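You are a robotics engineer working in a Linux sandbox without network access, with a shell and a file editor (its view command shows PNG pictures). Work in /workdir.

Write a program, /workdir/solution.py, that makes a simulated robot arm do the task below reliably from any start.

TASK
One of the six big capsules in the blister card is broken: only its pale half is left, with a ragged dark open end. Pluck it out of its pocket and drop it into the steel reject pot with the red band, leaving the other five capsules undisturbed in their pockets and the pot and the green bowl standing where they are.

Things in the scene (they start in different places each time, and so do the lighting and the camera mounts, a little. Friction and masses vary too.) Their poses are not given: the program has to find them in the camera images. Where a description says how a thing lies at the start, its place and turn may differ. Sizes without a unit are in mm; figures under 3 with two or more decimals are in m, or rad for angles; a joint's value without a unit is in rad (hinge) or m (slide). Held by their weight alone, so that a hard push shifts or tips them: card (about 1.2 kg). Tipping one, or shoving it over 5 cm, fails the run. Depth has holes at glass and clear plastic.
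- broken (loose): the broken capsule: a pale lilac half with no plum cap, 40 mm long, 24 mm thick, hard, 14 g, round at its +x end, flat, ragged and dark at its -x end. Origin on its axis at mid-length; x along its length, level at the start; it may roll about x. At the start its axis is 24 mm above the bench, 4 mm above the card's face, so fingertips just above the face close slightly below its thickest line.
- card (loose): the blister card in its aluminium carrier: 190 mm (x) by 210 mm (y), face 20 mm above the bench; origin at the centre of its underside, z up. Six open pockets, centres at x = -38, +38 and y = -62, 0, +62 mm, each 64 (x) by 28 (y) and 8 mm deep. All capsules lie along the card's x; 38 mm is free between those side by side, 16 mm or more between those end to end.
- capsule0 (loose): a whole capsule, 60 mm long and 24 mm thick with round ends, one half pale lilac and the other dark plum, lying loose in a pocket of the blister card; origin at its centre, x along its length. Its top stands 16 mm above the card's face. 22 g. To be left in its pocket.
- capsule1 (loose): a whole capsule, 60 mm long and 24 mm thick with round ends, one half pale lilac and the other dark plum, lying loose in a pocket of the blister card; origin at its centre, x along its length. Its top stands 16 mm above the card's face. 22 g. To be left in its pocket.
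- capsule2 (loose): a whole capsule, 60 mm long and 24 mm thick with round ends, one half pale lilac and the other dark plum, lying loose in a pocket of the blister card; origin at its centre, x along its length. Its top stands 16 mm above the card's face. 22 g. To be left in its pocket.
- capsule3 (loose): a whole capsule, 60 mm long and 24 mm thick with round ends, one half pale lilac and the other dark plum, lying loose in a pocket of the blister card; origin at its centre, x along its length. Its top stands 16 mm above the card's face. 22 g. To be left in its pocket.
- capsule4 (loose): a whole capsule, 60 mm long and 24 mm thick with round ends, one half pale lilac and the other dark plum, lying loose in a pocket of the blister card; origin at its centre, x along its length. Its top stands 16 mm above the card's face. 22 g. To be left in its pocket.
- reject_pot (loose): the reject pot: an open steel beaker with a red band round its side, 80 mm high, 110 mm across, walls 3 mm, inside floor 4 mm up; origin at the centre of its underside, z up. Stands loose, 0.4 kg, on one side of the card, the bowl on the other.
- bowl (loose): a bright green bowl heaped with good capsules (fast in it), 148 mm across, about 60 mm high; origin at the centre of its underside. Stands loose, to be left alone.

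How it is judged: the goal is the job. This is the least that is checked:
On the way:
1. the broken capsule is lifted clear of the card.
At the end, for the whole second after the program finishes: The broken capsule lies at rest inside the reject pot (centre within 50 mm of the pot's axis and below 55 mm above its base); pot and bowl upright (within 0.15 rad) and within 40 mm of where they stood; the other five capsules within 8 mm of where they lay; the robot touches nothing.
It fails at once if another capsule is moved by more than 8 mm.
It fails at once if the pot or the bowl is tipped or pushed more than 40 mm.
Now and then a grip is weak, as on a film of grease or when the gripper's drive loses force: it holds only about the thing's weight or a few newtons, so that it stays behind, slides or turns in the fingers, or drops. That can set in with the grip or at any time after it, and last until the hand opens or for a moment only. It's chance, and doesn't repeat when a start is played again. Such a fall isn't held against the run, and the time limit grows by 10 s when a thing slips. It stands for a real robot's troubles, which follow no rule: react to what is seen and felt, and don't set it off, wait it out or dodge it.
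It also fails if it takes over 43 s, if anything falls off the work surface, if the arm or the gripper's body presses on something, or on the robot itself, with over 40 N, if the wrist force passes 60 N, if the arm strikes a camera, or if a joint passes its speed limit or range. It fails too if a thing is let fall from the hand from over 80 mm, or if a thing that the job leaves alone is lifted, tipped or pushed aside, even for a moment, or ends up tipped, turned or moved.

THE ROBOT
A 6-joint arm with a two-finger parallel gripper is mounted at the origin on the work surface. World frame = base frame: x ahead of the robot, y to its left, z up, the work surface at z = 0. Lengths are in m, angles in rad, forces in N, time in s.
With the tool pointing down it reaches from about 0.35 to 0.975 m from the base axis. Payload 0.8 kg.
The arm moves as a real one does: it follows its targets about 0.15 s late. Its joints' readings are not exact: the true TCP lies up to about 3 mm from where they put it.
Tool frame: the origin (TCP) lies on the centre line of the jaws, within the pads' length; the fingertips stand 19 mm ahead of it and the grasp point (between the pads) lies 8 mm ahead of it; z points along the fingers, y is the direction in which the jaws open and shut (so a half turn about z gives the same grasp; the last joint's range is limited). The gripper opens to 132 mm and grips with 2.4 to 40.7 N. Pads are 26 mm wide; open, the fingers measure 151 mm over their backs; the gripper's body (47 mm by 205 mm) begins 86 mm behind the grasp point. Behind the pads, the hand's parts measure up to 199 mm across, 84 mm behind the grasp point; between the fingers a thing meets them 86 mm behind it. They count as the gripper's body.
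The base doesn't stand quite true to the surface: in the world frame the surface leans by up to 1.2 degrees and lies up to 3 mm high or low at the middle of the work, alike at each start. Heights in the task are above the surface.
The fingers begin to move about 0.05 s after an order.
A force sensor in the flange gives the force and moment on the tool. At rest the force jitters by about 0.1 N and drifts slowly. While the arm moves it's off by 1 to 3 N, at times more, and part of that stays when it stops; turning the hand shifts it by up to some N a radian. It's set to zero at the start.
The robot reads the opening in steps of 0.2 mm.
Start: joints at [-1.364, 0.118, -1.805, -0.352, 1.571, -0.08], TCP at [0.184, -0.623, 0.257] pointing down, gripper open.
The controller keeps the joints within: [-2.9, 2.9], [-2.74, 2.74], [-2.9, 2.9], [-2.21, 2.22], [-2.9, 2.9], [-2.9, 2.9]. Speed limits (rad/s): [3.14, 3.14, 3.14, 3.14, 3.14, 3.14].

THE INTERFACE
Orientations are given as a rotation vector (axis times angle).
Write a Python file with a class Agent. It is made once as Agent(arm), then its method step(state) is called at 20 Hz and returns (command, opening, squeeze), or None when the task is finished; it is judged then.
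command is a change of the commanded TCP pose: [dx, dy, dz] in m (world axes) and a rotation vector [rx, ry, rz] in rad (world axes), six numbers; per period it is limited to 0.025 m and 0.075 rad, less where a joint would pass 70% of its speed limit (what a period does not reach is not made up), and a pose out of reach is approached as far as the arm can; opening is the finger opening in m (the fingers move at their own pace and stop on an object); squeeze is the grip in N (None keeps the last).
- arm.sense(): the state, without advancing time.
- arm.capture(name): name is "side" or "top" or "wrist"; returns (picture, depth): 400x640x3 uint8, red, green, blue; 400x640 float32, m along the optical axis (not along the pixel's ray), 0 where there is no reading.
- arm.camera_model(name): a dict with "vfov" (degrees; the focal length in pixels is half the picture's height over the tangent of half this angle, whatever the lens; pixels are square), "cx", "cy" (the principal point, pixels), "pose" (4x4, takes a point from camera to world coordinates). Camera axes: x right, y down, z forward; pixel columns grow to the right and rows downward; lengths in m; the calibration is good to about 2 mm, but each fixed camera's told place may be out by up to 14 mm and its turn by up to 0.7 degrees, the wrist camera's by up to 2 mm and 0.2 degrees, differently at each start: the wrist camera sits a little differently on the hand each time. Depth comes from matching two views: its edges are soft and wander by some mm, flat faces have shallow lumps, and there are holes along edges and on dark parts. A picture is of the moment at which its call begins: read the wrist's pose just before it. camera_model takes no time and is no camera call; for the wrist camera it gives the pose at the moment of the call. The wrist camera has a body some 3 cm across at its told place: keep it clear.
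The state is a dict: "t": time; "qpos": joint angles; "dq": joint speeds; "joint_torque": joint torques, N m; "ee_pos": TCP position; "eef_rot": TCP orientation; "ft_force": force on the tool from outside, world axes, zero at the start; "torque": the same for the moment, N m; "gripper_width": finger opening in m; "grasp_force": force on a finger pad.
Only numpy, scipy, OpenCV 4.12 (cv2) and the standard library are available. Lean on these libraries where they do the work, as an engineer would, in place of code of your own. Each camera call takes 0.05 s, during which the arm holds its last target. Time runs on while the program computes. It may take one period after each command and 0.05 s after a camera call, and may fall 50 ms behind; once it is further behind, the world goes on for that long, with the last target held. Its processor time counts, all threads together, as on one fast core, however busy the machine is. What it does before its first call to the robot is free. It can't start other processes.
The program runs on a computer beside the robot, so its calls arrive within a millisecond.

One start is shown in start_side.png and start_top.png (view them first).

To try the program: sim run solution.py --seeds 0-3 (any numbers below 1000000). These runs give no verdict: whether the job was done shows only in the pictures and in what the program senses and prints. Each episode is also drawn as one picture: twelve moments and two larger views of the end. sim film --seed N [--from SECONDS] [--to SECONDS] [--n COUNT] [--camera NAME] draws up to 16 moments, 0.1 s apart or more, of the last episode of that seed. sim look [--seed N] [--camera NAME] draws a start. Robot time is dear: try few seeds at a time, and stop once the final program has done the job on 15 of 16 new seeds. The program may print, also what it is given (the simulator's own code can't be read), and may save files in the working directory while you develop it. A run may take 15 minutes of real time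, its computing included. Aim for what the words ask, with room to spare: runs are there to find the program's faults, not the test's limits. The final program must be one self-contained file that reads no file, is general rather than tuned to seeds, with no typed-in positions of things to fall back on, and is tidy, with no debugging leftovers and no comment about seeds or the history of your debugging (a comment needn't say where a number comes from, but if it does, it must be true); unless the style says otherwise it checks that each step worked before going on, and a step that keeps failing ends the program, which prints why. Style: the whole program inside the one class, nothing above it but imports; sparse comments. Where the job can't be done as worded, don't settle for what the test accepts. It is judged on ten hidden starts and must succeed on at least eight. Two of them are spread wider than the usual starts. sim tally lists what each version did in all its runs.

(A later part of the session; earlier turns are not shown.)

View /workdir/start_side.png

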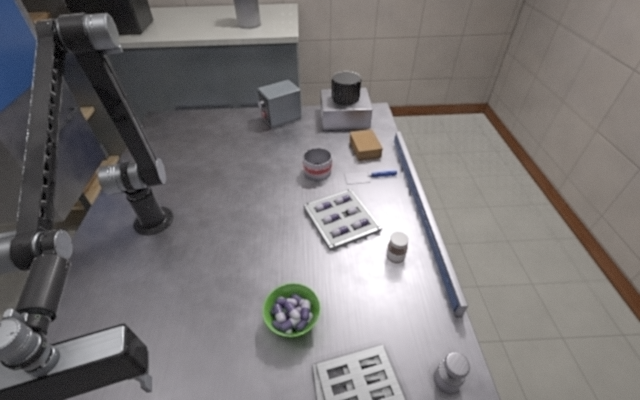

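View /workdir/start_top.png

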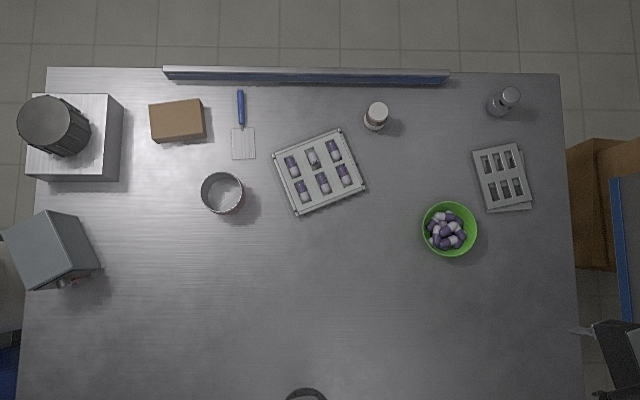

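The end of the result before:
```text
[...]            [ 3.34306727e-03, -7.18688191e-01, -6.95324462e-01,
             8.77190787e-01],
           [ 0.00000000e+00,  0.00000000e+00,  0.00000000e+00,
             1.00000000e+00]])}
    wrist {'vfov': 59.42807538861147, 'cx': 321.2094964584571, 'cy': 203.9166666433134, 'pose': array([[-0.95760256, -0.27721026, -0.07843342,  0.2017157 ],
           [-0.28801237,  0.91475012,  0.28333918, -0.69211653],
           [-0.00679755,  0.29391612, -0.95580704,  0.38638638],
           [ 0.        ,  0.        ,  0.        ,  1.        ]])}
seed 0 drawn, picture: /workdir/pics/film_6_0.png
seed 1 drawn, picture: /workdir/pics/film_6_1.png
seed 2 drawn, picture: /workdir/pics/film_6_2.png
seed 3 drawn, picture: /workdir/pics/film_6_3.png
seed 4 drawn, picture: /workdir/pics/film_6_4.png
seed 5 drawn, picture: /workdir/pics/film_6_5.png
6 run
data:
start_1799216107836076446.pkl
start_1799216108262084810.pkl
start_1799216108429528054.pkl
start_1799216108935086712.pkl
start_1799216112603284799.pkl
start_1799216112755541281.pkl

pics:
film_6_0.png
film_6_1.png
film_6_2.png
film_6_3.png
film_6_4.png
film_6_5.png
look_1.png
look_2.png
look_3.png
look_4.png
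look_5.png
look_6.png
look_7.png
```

```bash
cd /workdir; cat > util.py <<'E'
import numpy as np, cv2, pickle, glob
from scipy.spatial.transform import Rotation as R
def cloud(dp,m):
    f=200/np.tan(np.radians(m['vfov'])/2)
    v,u=np.mgrid[:400,:640]
    P=np.stack([(u-m['cx'])/f*dp,(v-m['cy'])/f*dp,dp],-1)
    return P@m['pose'][:3,:3].T+m['pose'][:3,3]
def hm(z,lo,hi,ok):
    c=cv2.applyColorMap(np.clip((z-lo)/(hi-lo)*255,0,255).astype(np.uint8),cv2.COLORMAP_TURBO); c[~ok]=0; return c
E
python3 - <<'E'
from util import *
np.set_printoptions(precision=4,suppress=True)
fs=sorted(glob.glob('data/start*'))
rows=[]
for f in fs[:3]:
    d=pickle.load(open(f,'rb'))
    row=[]
    for n in ['top','side']:
        im,dp,m,st=d[n]; P=cloud(dp,m)
        row.append(hm(P[...,2],-0.03,0.1,dp>0))
    rows.append(np.hstack(row))
    im,dp,m,st=d['wrist']
    T=np.eye(4);T[:3,:3]=R.from_rotvec(st['eef_rot']).as_matrix();T[:3,3]=st['ee_pos']
    print(np.linalg.inv(T)@m['pose'], [d[n][3]['t'] for n in d],[d[n][3]['ee_pos'] for n in d])
cv2.imwrite('m.png',np.vstack(rows))
E
```

View /workdir/m.png

View /workdir/pics/film_6_0.png

```text
[[-0.0001 -0.9666 -0.2565  0.0739]
 [ 1.     -0.0003  0.0004  0.0067]
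 [-0.0004 -0.2565  0.9666 -0.1485]
 [ 0.      0.      0.      1.    ]] [0.0, 0.05, 0.1] [array([ 0.1869, -0.6155,  0.244 ]), array([ 0.1866, -0.6162,  0.2452]), array([ 0.1862, -0.6136,  0.2409])]
[[-0.0001 -0.9665 -0.2565  0.0739]
 [ 1.     -0.0003  0.0004  0.0067]
 [-0.0004 -0.2565  0.9665 -0.1485]
 [ 0.      0.      0.      1.    ]] [0.0, 0.05, 0.1] [array([ 0.1869, -0.6155,  0.244 ]), array([ 0.1866, -0.6162,  0.2452]), array([ 0.1862, -0.6136,  0.2409])]
[[-0.0002 -0.9666 -0.2565  0.0739]
 [ 1.     -0.0003  0.0004  0.0067]
 [-0.0004 -0.2565  0.9666 -0.1485]
 [ 0.      0.      0.      1.    ]] [0.0, 0.05, 0.1] [array([ 0.1869, -0.6155,  0.244 ]), array([ 0.1866, -0.6163,  0.2452]), array([ 0.1862, -0.6136,  0.2409])]
```

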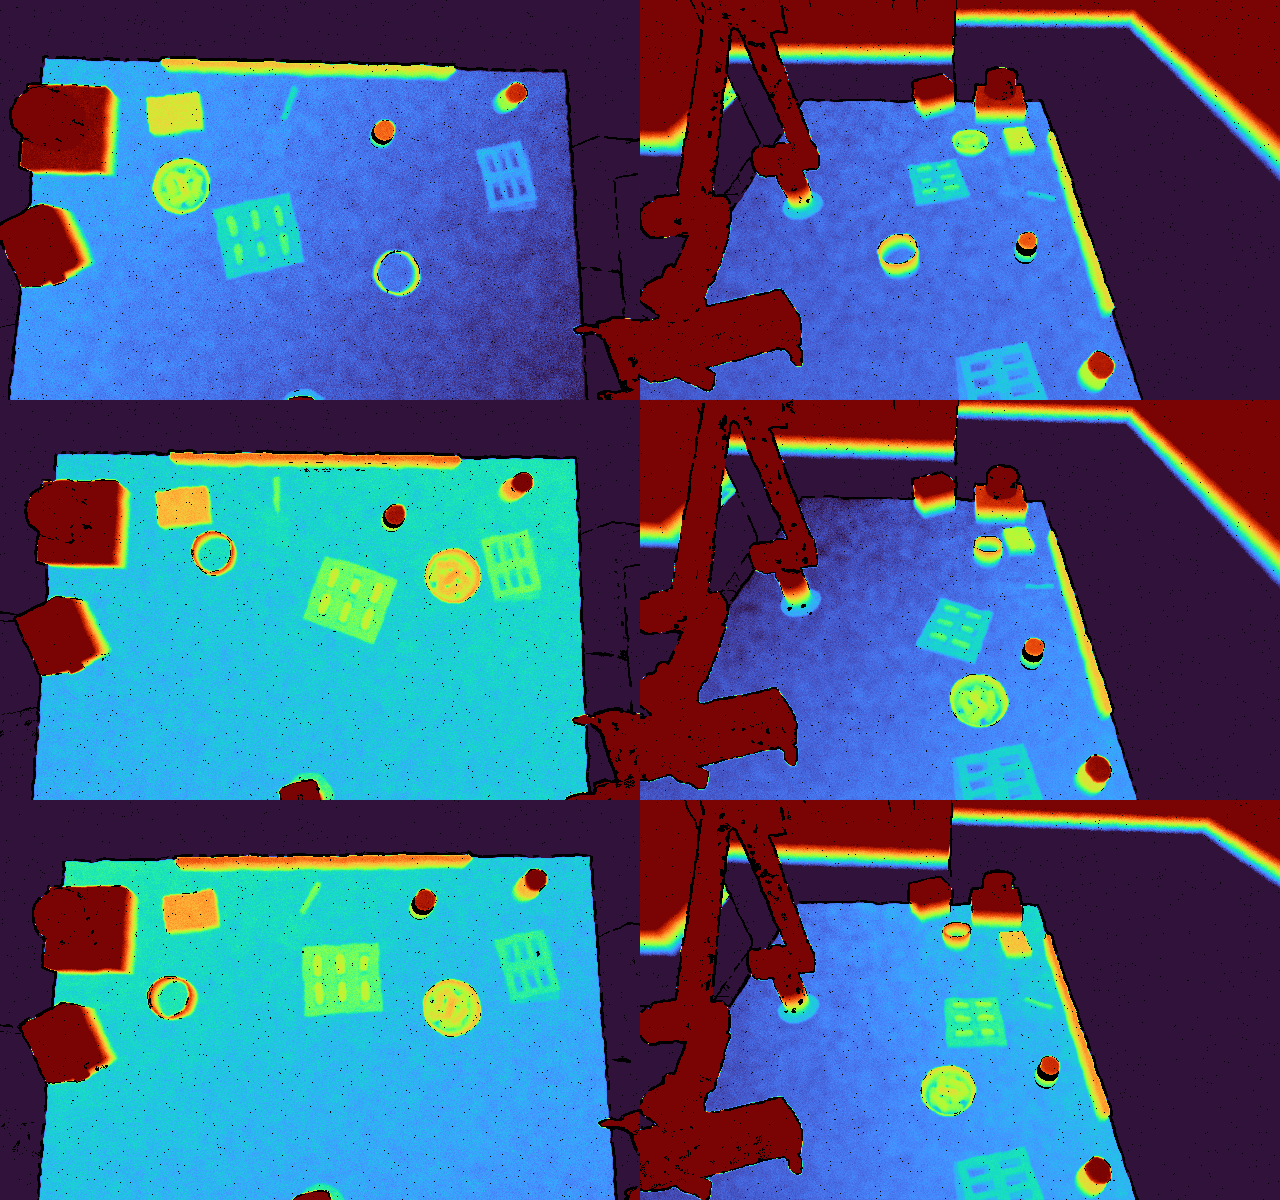

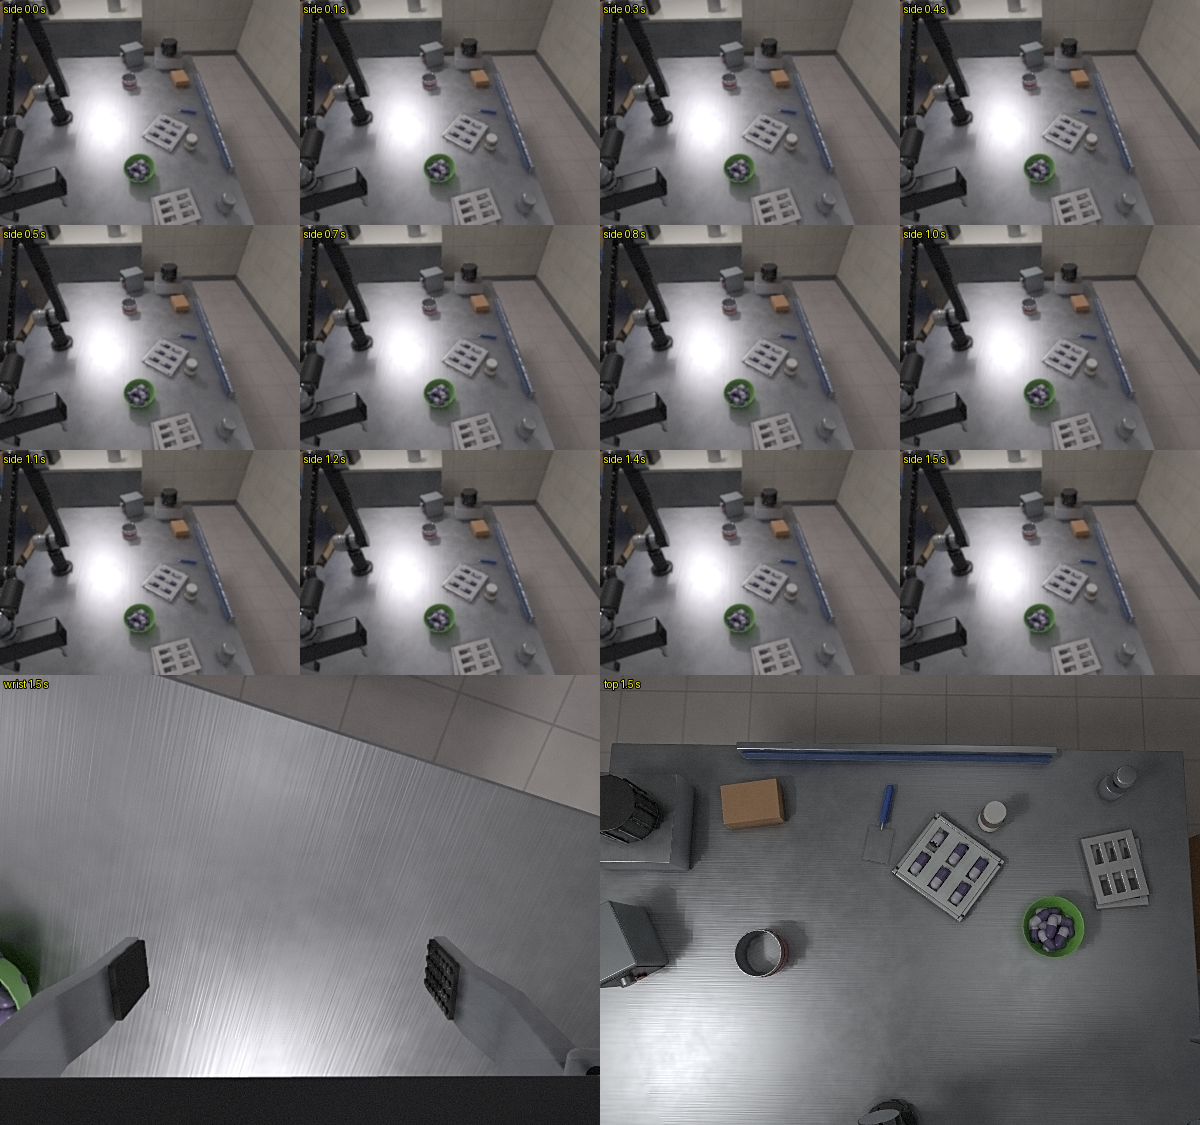

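```bash
cd /workdir; cat > probe2.py <<'E'
import numpy as np, pickle, time, cv2
from scipy.spatial.transform import Rotation as R
from util import cloud
def coarse(im,dp,m):
    P=cloud(dp,m); ok=(dp>0)&(abs(P[...,2])<0.04)&(P[...,0]>0.2)&(P[...,0]<0.9)&(abs(P[...,1])<0.5)
    Q=P[ok][::20]; A=np.c_[Q[:,:2],np.ones(len(Q))]; k=np.ones(len(Q),bool)
    for tol in (0.015,0.008,0.005,0.004):
        c=np.linalg.lstsq(A[k],Q[k,2],rcond=None)[0]; k=abs(A@c-Q[:,2])<tol
    h=P[...,2]-P[...,:2]@c[:2]-c[2]
    g=0.005; ij=np.round((P[...,:2]-[0.1,-0.7])/g).astype(int)
    ok=(dp>0)&(ij>=0).all(-1)&(ij<[190,280]).all(-1)
    H=np.full((190,280),-1,np.float32); np.maximum.at(H,(ij[ok][:,0],ij[ok][:,1]),h[ok])
    X,Y=np.mgrid[-36:37,-36:37]*g
    M=((H>0.013)&(H<0.045)).astype(np.float32)
    best=(-1,)
    for a in np.radians(np.arange(-90,90,5)):
        x=X*np.cos(a)+Y*np.sin(a); y=-X*np.sin(a)+Y*np.cos(a)
        d=np.maximum(abs(x)-0.095,abs(y)-0.105)
        K=(d<0)/(d<0).sum()-0.5*((d>0)&(d<0.02))/((d>0)&(d<0.02)).sum()
        S=cv2.filter2D(M,-1,K); i=np.unravel_index(S.argmax(),S.shape)
        if S[i]>best[0]: best=(S[i],np.array(i)*g+[0.1,-0.7],a)
    r=np.hypot(X,Y); M=((H>0.04)&(H<0.095)).astype(np.float32)
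    a=abs(r-0.053)<0.005;b=r<0.035;e=abs(r-0.072)<0.005
    S=cv2.filter2D(M,-1,a/a.sum()-b/b.sum()-e/e.sum()); i=np.unravel_index(S.argmax(),S.shape)
    return c,best,(S[i],np.array(i)*g+[0.1,-0.7])
class Agent:
    def __init__(s, arm):
        s.arm=arm; s.d={}; s.log=[]; s.w=0.132
        s.g=s.run()
    def grab(s,n,tag):
        st=s.arm.sense(); m=s.arm.camera_model(n); im,dp=s.arm.capture(n)
        s.d[tag]=(im,dp,m,st)
    def move(s,p,yaw,T,wait=20):
        r=R.from_euler('z',yaw)*R.from_euler('x',np.pi)
        dp=np.array(p)-s.p; dr=(r*s.r.inv()).as_rotvec(); n=int(T*20)
        u=np.linspace(0,1,n+1); u=np.diff(u**3*(10-15*u+6*u*u))
        for k in u:
            s.p=s.p+dp*k; s.r=R.from_rotvec(dr*k)*s.r
            yield np.r_[dp*k,dr*k],s.w,20
        for k in range(wait): yield np.zeros(6),s.w,20
    def run(s):
        st=s.arm.sense(); s.p=st['ee_pos'].copy(); s.r=R.from_rotvec(st['eef_rot'])
        s.grab('top','top'); s.grab('side','side')
        c,card,pot=coarse(*s.d['top'][:3]); print(c,card,pot)
        s.w=0.052
        yield from s.move([*pot[1],0.2],np.arctan2(pot[1][1],pot[1][0]),3.5); s.grab('wrist','pot')
        yield from s.move([*card[1],0.2],card[2],2); s.grab('wrist','c20')
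        yield from s.move([*card[1],0.13],card[2],1); s.grab('wrist','c13')
        yield from s.move([*card[1],0.085],card[2],1); s.grab('wrist','c8')
        s.w=0.024
        yield from s.move([*card[1],0.2],card[2],1); s.grab('wrist','c20b')
        s.d['log']=s.log
        pickle.dump(s.d,open(f'data/p2_{time.time_ns()}.pkl','wb'))
    def step(s,st):
        o=next(s.g,None); s.log.append((st,s.p.copy(),s.r.as_rotvec())); return o
E
python3 - <<'E'
from util import *
from probe2 import coarse
import time
for f in sorted(glob.glob('data/start*')):
    d=pickle.load(open(f,'rb')); t=time.time(); print(coarse(*d['top'][:3]),time.time()-t)
E
sim run probe2.py --seeds 2-3
```

```text
(array([ 0.00940502,  0.01395805, -0.01621579]), (np.float32(0.94545543), array([0.45 , 0.145]), np.float64(0.2617993877991494)), (np.float32(0.84375), array([ 0.355, -0.22 ]))) 0.5367233753204346
(array([ 0.00826425, -0.00465224,  0.00293289]), (np.float32(0.94122726), array([ 0.535, -0.115]), np.float64(-0.3490658503988659)), (np.float32(0.8640292), array([0.645, 0.255]))) 0.43642187118530273
(array([ 0.01368996,  0.0077858 , -0.00174928]), (np.float32(0.97220325), array([ 0.605, -0.05 ]), np.float64(0.0)), (np.float32(0.8828125), array([0.55 , 0.395]))) 0.38456249237060547
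(array([ 0.00667946,  0.00460152, -0.00218578]), (np.float32(0.939222), array([ 0.63 , -0.135]), np.float64(-0.6108652381980153)), (np.float32(0.8799867), array([0.415, 0.315]))) 0.4428238868713379
(array([ 0.00804509,  0.00686146, -0.01764395]), (np.float32(0.9618644), array([0.56, 0.08]), np.float64(-0.3490658503988659)), (np.float32(0.8746675), array([ 0.485, -0.37 ]))) 0.41089630126953125
(array([ 0.01053682,  0.00434038, -0.01704728]), (np.float32(0.9464342), array([0.63 , 0.005]), np.float64(0.17453292519943295)), (np.float32(0.8203125), array([ 0.425, -0.22 ]))) 0.5069088935852051
seed 2: stopped at 0.00 s: the program stopped with an error, or used up its computing time (0.0 s)
  peaks (forces smoothed over 0.04 s; joint_speed as a share of its limit): {'wrist_N': 0.0, 'joint_speed': 0.0}
  printed:
    Traceback (most recent call last):
      File "/workdir/probe2.py", line 3, in <module>
        from util import cloud
    ModuleNotFoundError: No module named 'util'
seed 3: stopped at 0.00 s: the program stopped with an error, or used up its computing time (0.0 s)
  peaks (forces smoothed over 0.04 s; joint_speed as a share of its limit): {'wrist_N': 0.0, 'joint_speed': 0.0}
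  printed:
    Traceback (most recent call last):
      File "/workdir/probe2.py", line 3, in <module>
        from util import cloud
    ModuleNotFoundError: No module named 'util'
2 run
```

```bash
cd /workdir; python3 - <<'E'
s=open('probe2.py').read(); u=open('util.py').read()
open('probe2.py','w').write(s.replace('from util import cloud\n',u))
E
sim run probe2.py --seeds 2-3; python3 - <<'E'
from util import *
np.set_printoptions(precision=4,suppress=True,linewidth=200)
fs=sorted(glob.glob('data/p2*'))
for k,f in enumerate(fs):
    d=pickle.load(open(f,'rb'))
    rows=[]
    for n in ['pot','c20','c13','c8']:
        im,dp,m,st=d[n]; P=cloud(dp,m)
        rows.append(np.hstack([im[...,::-1],hm(P[...,2],-0.01,0.1 if n=='pot' else 0.06,dp>0)]))
    cv2.imwrite(f'm{k}.png',np.vstack(rows))
for st,p,r in d['log'][::3]:
    print(round(st['t'],2),p,(st['ee_pos']-p)*1000,(R.from_rotvec(st['eef_rot'])*R.from_rotvec(r).inv()).as_rotvec(),st['ft_force'].round(1),round(st['gripper_width'],4))
E
```

View /workdir/m0.png

```text
seed 2: ran (15.32 s, 0.17 s of it while the program computed)
  peaks (forces smoothed over 0.04 s; joint_speed as a share of its limit): {'wrist_N': 2.88, 'joint_speed': 0.42}
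  printed:
    [ 0.01368996  0.0077858  -0.00174928] (np.float32(0.97220325), array([ 0.605, -0.05 ]), np.float64(0.0)) (np.float32(0.8828125), array([0.55 , 0.395]))
seed 3: ran (15.44 s, 0.29 s of it while the program computed)
  peaks (forces smoothed over 0.04 s; joint_speed as a share of its limit): {'wrist_N': 2.88, 'joint_speed': 0.36}
  printed:
    [ 0.00826425 -0.00465224  0.00293289] (np.float32(0.94122726), array([ 0.535, -0.115]), np.float64(-0.3490658503988659)) (np.float32(0.8640292), array([0.645, 0.255]))
seed 2 drawn, picture: /workdir/pics/film_10_2.png
seed 3 drawn, picture: /workdir/pics/film_10_3.png
2 run
0.0 [ 0.1869 -0.6155  0.244 ] [-0.0104 -0.0288  0.0013] [ 0.      0.     -0.0001] [0. 0. 0.] 0.1324
0.42 [ 0.1875 -0.6138  0.2439] [-0.6145 -2.2415  0.9379] [-0.0021  0.0002 -0.0032] [-0.6 -0.7 -0.2] 0.1196
0.57 [ 0.19   -0.6069  0.2436] [-3.7721 -7.3785 -2.2806] [ 0.0041  0.0033 -0.0152] [-0.2  1.4 -1.8] 0.0897
0.72 [ 0.1953 -0.592   0.2429] [ -9.125  -23.6977   9.7595] [-0.0218  0.0015 -0.0363] [-0.6 -0.7 -0.8] 0.0592
0.88 [ 0.2042 -0.5675  0.2419] [-16.2383 -36.9193  13.6706] [-0.0281 -0.0004 -0.063 ] [ 1.  -0.5 -0.7] 0.0522
1.02 [ 0.2167 -0.5324  0.2403] [-25.883  -51.2789  15.1784] [-0.0315  0.0052 -0.0935] [-0.2 -0.  -0. ] 0.052
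1.18 [ 0.2331 -0.4868  0.2384] [-27.2196 -63.6707  16.2727] [-0.0293 -0.004  -0.116 ] [-1.3 -0.4 -1.4] 0.052
1.32 [ 0.2532 -0.4311  0.2359] [-33.39   -77.4097  17.4387] [-0.0328  0.0015 -0.1408] [-0.7 -0.8 -2.3] 0.052
1.48 [ 0.2763 -0.3666  0.2331] [-36.1653 -89.7159  19.1835] [-0.0354 -0.0046 -0.1626] [ 0.6  0.8 -3.5] 0.052
1.62 [ 0.3022 -0.2947  0.23  ] [-38.6366 -99.4922  19.8519] [-0.0344 -0.0086 -0.1809] [ 0.4  0.1 -2.7] 0.052
1.77 [ 0.3299 -0.2176  0.2266] [ -40.2299 -108.1667   20.5162] [-0.0322 -0.0153 -0.1942] [-0.1  0.9 -1.2] 0.052
1.93 [ 0.3587 -0.1373  0.2232] [ -41.6351 -117.5057   20.9569] [-0.0239 -0.026  -0.2016] [-2.5  1.2 -0.7] 0.052
2.08 [ 0.3879 -0.0562  0.2196] [ -44.5815 -128.3128   21.3282] [-0.0185 -0.0308 -0.2046] [ 0.7  2.2 -2.7] 0.052
2.23 [0.4164 0.0232 0.2162] [ -48.0001 -137.1506   21.2953] [-0.0108 -0.0315 -0.202 ] [-0.5  4.1 -2.5] 0.052
2.38 [0.4436 0.0989 0.2129] [ -52.0819 -141.4845   18.1963] [-0.0099 -0.0283 -0.1892] [-2.1  3.  -1.1] 0.052
2.52 [0.4686 0.1685 0.2099] [ -53.6731 -137.8739   15.655 ] [-0.0015 -0.0245 -0.1681] [-1.   2.5 -0.1] 0.052
2.67 [0.4908 0.2302 0.2072] [ -51.5948 -131.1666   16.1761] [ 0.0016 -0.0248 -0.15  ] [-2.4  4.1 -2.3] 0.052
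2.83 [0.5096 0.2826 0.2049] [ -48.0492 -120.5021   16.2754] [ 0.0053 -0.0247 -0.1294] [-3.7  3.5 -3. ] 0.052
2.98 [0.5248 0.3248 0.2031] [ -44.0192 -107.8566   15.9251] [ 0.0084 -0.0239 -0.1069] [-1.1  3.1 -0.6] 0.052
3.12 [0.5361 0.3563 0.2017] [-39.5645 -94.5563  15.4604] [ 0.0102 -0.0235 -0.082 ] [-1.9  3.7 -1.5] 0.052
3.27 [0.5437 0.3775 0.2008] [-35.0937 -81.468   14.9017] [ 0.0113 -0.0233 -0.0574] [-1.9  4.1 -2.4] 0.052
3.42 [0.548  0.3894 0.2002] [-30.6378 -69.5412  14.4348] [ 0.0115 -0.0237 -0.0354] [-2.5  3.4 -0.9] 0.052
3.58 [0.5497 0.3943 0.2   ] [-24.3515 -59.5225  15.3617] [ 0.012  -0.0277 -0.019 ] [-1.5  4.4 -0.3] 0.052
3.73 [0.55  0.395 0.2  ] [-20.5653 -53.4715  15.1508] [ 0.0115 -0.0287 -0.0089] [-2.8  3.6 -0.6] 0.052
3.88 [0.55  0.395 0.2  ] [-19.0295 -51.6365  15.0764] [ 0.0111 -0.0291 -0.0061] [-2.4  4.1 -0.5] 0.052
4.03 [0.55  0.395 0.2  ] [-18.5984 -51.3404  15.1307] [ 0.0112 -0.0294 -0.0058] [-2.2  3.5 -1. ] 0.052
4.17 [0.55  0.395 0.2  ] [-18.442  -51.176   15.2795] [ 0.0114 -0.0298 -0.0057] [-2.1  3.6 -0.5] 0.052
4.33 [0.55  0.395 0.2  ] [-18.4588 -51.0774  15.2961] [ 0.0114 -0.0298 -0.0056] [-1.8  3.6 -0.7] 0.052
4.47 [0.55  0.395 0.2  ] [-18.4734 -51.0027  15.3316] [ 0.0114 -0.0299 -0.0055] [-1.8  4.  -0.3] 0.052
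4.62 [0.55  0.395 0.2  ] [-18.4868 -50.9621  15.3421] [ 0.0115 -0.0299 -0.0054] [-1.5  4.  -0.5] 0.052
4.78 [0.55   0.3949 0.2   ] [-18.5003 -50.883   15.3385] [ 0.0114 -0.0299 -0.0053] [-1.   3.9 -0.3] 0.052
4.97 [0.5505 0.3912 0.2   ] [-18.9547 -47.1408  15.3564] [ 0.0114 -0.0299 -0.0001] [-1.7  3.8 -0.3] 0.052
5.12 [0.5522 0.377  0.2   ] [-20.5103 -33.109   15.3805] [ 0.0128 -0.0294  0.0189] [-1.9  3.8 -0.8] 0.052
5.28 [0.5557 0.3489 0.2   ] [-20.0238 -15.7448  17.0946] [ 0.0131 -0.0335  0.0417] [-1.6  5.  -0.4] 0.052
5.42 [0.5609 0.307  0.2   ] [-23.2577  -0.4481  15.8941] [ 0.0094 -0.0313  0.0646] [-2.5  5.6 -1.4] 0.052
5.58 [0.5675 0.2537 0.2   ] [-24.7147  13.7558  16.401 ] [ 0.0076 -0.0329  0.0846] [-3.2  6.  -0.6] 0.052
5.72 [0.5749 0.1933 0.2   ] [-25.5762  23.3505  16.6254] [ 0.0043 -0.0338  0.0984] [-0.6  3.7  0.1] 0.052
5.88 [0.5826 0.1311 0.2   ] [-25.6615  26.6754  16.8994] [ 0.0004 -0.0347  0.1033] [-0.8  2.1 -0.6] 0.052
6.03 [0.5899 0.0725 0.2   ] [-25.1237  23.1072  17.0345] [-0.0038 -0.035   0.0986] [-1.3  4.5  0.3] 0.052
6.17 [0.596  0.0226 0.2   ] [-24.9058  12.481   17.114 ] [-0.0069 -0.0347  0.0834] [-0.8  5.  -0.5] 0.052
6.33 [ 0.6007 -0.0149  0.2   ] [-27.7614  -7.8121  14.4085] [-0.0099 -0.029   0.0526] [-1.4  3.9 -1.6] 0.052
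6.47 [ 0.6035 -0.0382  0.2   ] [-26.7636 -23.5612  14.2211] [-0.01   -0.0287  0.0297] [ 0.   4.3 -0.4] 0.052
6.62 [ 0.6048 -0.0483  0.2   ] [-25.4029 -42.4967  14.2549] [-0.0177 -0.0265  0.005 ] [-1.2  2.2 -1. ] 0.052
6.78 [ 0.605 -0.05   0.2  ] [-21.7321 -51.2849  15.1616] [-0.0156 -0.0288 -0.006 ] [-0.5  3.1 -1.3] 0.052
6.92 [ 0.605 -0.05   0.2  ] [-19.5548 -51.4952  15.1678] [-0.0085 -0.0306 -0.007 ] [-0.5  3.7 -0.6] 0.052
7.08 [ 0.605 -0.05   0.2  ] [-18.5981 -50.3052  15.2044] [-0.0024 -0.0323 -0.0066] [-0.8  3.3 -1.3] 0.052
7.22 [ 0.605 -0.05   0.2  ] [-18.4412 -50.5374  15.2455] [-0.0034 -0.0321 -0.0065] [-1.7  3.5 -0.9] 0.052
7.38 [ 0.605 -0.05   0.2  ] [-18.4795 -51.0269  15.3036] [-0.0057 -0.0316 -0.0065] [-1.5  3.9 -1. ] 0.052
7.53 [ 0.605 -0.05   0.2  ] [-18.5112 -51.2678  15.3261] [-0.0068 -0.0314 -0.0066] [-0.9  3.8 -0.6] 0.052
7.67 [ 0.605 -0.05   0.2  ] [-18.5329 -51.3906  15.3411] [-0.0074 -0.0312 -0.0065] [-1.2  3.3 -1. ] 0.052
7.83 [ 0.605  -0.05    0.1999] [-18.4787 -51.0981  15.4251] [-0.0075 -0.0312 -0.006 ] [-1.4  3.5 -1.2] 0.052
8.03 [ 0.605  -0.05    0.1959] [-18.425  -50.7877  19.402 ] [-0.0078 -0.0311 -0.0054] [-0.8  3.1 -1. ] 0.052
8.18 [ 0.605  -0.05    0.1835] [-16.8521 -51.1862  30.878 ] [-0.0089 -0.0348 -0.0053] [-1.2  2.9 -1.1] 0.052
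8.32 [ 0.605 -0.05   0.165] [-13.5645 -52.0959  43.6277] [-0.0116 -0.044  -0.0053] [-0.5  3.3 -0. ] 0.052
8.47 [ 0.605  -0.05    0.1465] [-16.8477 -51.1876  40.1524] [-0.0087 -0.0334 -0.005 ] [ 0.3  2.3 -0.2] 0.052
8.62 [ 0.605  -0.05    0.1341] [-17.5363 -51.0246  33.1393] [-0.0083 -0.0318 -0.0051] [-0.8  2.9 -1.4] 0.052
8.78 [ 0.605  -0.05    0.1301] [-18.3999 -50.7999  22.3469] [-0.0078 -0.0299 -0.0051] [-0.5  2.7 -1.4] 0.052
8.93 [ 0.605 -0.05   0.13 ] [-18.348  -50.8124  16.6108] [-0.008  -0.0308 -0.0051] [-0.5  3.2 -1.5] 0.052
9.07 [ 0.605 -0.05   0.13 ] [-18.0433 -50.8782  16.0461] [-0.0084 -0.0322 -0.0051] [-1.   3.5 -0.8] 0.052
9.22 [ 0.605 -0.05   0.13 ] [-18.2236 -50.8288  15.765 ] [-0.0083 -0.0318 -0.0051] [-0.3  2.9 -1.7] 0.052
9.38 [ 0.605 -0.05   0.13 ] [-18.3244 -50.795   15.5875] [-0.0082 -0.0315 -0.005 ] [-0.8  3.1 -1.1] 0.052
9.53 [ 0.605 -0.05   0.13 ] [-18.3859 -50.7812  15.4659] [-0.0081 -0.0313 -0.0051] [-1.1  2.7 -0.9] 0.052
9.68 [ 0.605 -0.05   0.13 ] [-18.4071 -50.77    15.4134] [-0.0081 -0.0312 -0.0051] [-1.2  3.5 -0.7] 0.052
9.82 [ 0.605 -0.05   0.13 ] [-18.4166 -50.7674  15.3858] [-0.0081 -0.0312 -0.005 ] [-0.8  3.1 -0.7] 0.052
10.03 [ 0.605  -0.05    0.1288] [-18.4202 -50.7815  16.5704] [-0.0081 -0.0312 -0.0051] [-1.   3.4 -0.7] 0.052
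10.18 [ 0.605  -0.05    0.1227] [-18.2931 -50.7999  21.9262] [-0.0082 -0.0315 -0.005 ] [-0.7  3.4 -0.8] 0.052
10.32 [ 0.605  -0.05    0.1117] [-18.1974 -50.8638  28.0214] [-0.0085 -0.0318 -0.005 ] [-0.1  2.7 -1.3] 0.052
10.47 [ 0.605  -0.05    0.0993] [-18.403  -50.8131  30.3322] [-0.0083 -0.031  -0.005 ] [-1.4  3.1 -1.7] 0.052
10.62 [ 0.605  -0.05    0.0897] [-18.6358 -50.7633  27.6665] [-0.008  -0.0301 -0.0051] [-0.2  3.6 -1.2] 0.052
10.78 [ 0.605  -0.05    0.0854] [-18.7505 -50.7406  21.625 ] [-0.0079 -0.0297 -0.005 ] [-0.5  3.5 -0.9] 0.052
10.93 [ 0.605 -0.05   0.085] [-18.6321 -50.7641  16.6587] [-0.0081 -0.0302 -0.0051] [-0.5  2.6 -0.9] 0.052
11.07 [ 0.605 -0.05   0.085] [-18.2906 -50.8444  15.7365] [-0.0084 -0.0314 -0.0053] [-0.3  3.  -0.7] 0.052
11.22 [ 0.605 -0.05   0.085] [-18.2913 -50.8397  15.6347] [-0.0084 -0.0315 -0.0052] [-0.3  2.9 -0.7] 0.052
11.38 [ 0.605 -0.05   0.085] [-18.3621 -50.8253  15.5297] [-0.0083 -0.0313 -0.0053] [-0.8  2.9 -0.7] 0.052
11.53 [ 0.605 -0.05   0.085] [-18.4075 -50.8121  15.4462] [-0.0083 -0.0312 -0.0053] [-0.8  3.  -0.7] 0.052
11.68 [ 0.605 -0.05   0.085] [-18.4296 -50.8148  15.4056] [-0.0083 -0.0311 -0.0052] [-1.1  2.7 -0.5] 0.052
11.82 [ 0.605 -0.05   0.085] [-18.4407 -50.8235  15.3869] [-0.0083 -0.0311 -0.0053] [-0.7  2.8 -0.5] 0.052
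12.03 [ 0.605 -0.05   0.086] [-18.4434 -50.8111  14.3899] [-0.0083 -0.0311 -0.0053] [-0.5  3.  -0.6] 0.052
12.18 [ 0.605  -0.05    0.0969] [-18.4496 -50.8105   3.4661] [-0.0083 -0.031  -0.0053] [-0.3  3.3 -0.6] 0.0303
12.32 [ 0.605  -0.05    0.1215] [-22.9951 -49.743  -19.832 ] [-0.0045 -0.0159 -0.0054] [-0.6  3.  -2. ] 0.0242
12.47 [ 0.605  -0.05    0.1532] [-23.6097 -49.5669 -30.8228] [-0.0048 -0.0161 -0.0053] [-0.9  2.2 -1.6] 0.024
12.62 [ 0.605  -0.05    0.1812] [-22.5969 -49.7816 -28.4256] [-0.0053 -0.0187 -0.0053] [-1.2  2.1 -0.4] 0.024
12.78 [ 0.605  -0.05    0.1969] [-21.6716 -49.946  -14.4946] [-0.006  -0.0216 -0.0052] [ 0.2  4.7 -0.7] 0.024
12.93 [ 0.605 -0.05   0.2  ] [-21.2887 -49.8767   1.898 ] [-0.0062 -0.0227 -0.0049] [-1.3  3.2 -0.8] 0.024
13.07 [ 0.605 -0.05   0.2  ] [-19.9919 -50.0147  10.9004] [-0.0069 -0.0263 -0.0047] [-0.3  2.8 -0.6] 0.024
13.22 [ 0.605 -0.05   0.2  ] [-19.6583 -50.381   12.7854] [-0.007  -0.0269 -0.0051] [-1.1  3.3 -1.3] 0.024
13.38 [ 0.605 -0.05   0.2  ] [-19.001  -50.8285  14.2207] [-0.0076 -0.0292 -0.0056] [-0.5  3.2 -1.4] 0.024
13.53 [ 0.605 -0.05   0.2  ] [-18.733  -50.968   14.8667] [-0.0078 -0.0302 -0.0057] [-1.   3.1 -1. ] 0.024
13.68 [ 0.605 -0.05   0.2  ] [-18.6002 -51.0104  15.1724] [-0.0079 -0.0307 -0.0057] [-0.6  3.3 -1.1] 0.024
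13.82 [ 0.605 -0.05   0.2  ] [-18.5487 -51.0186  15.2843] [-0.008  -0.0309 -0.0057] [-0.6  2.9 -1.5] 0.024
```

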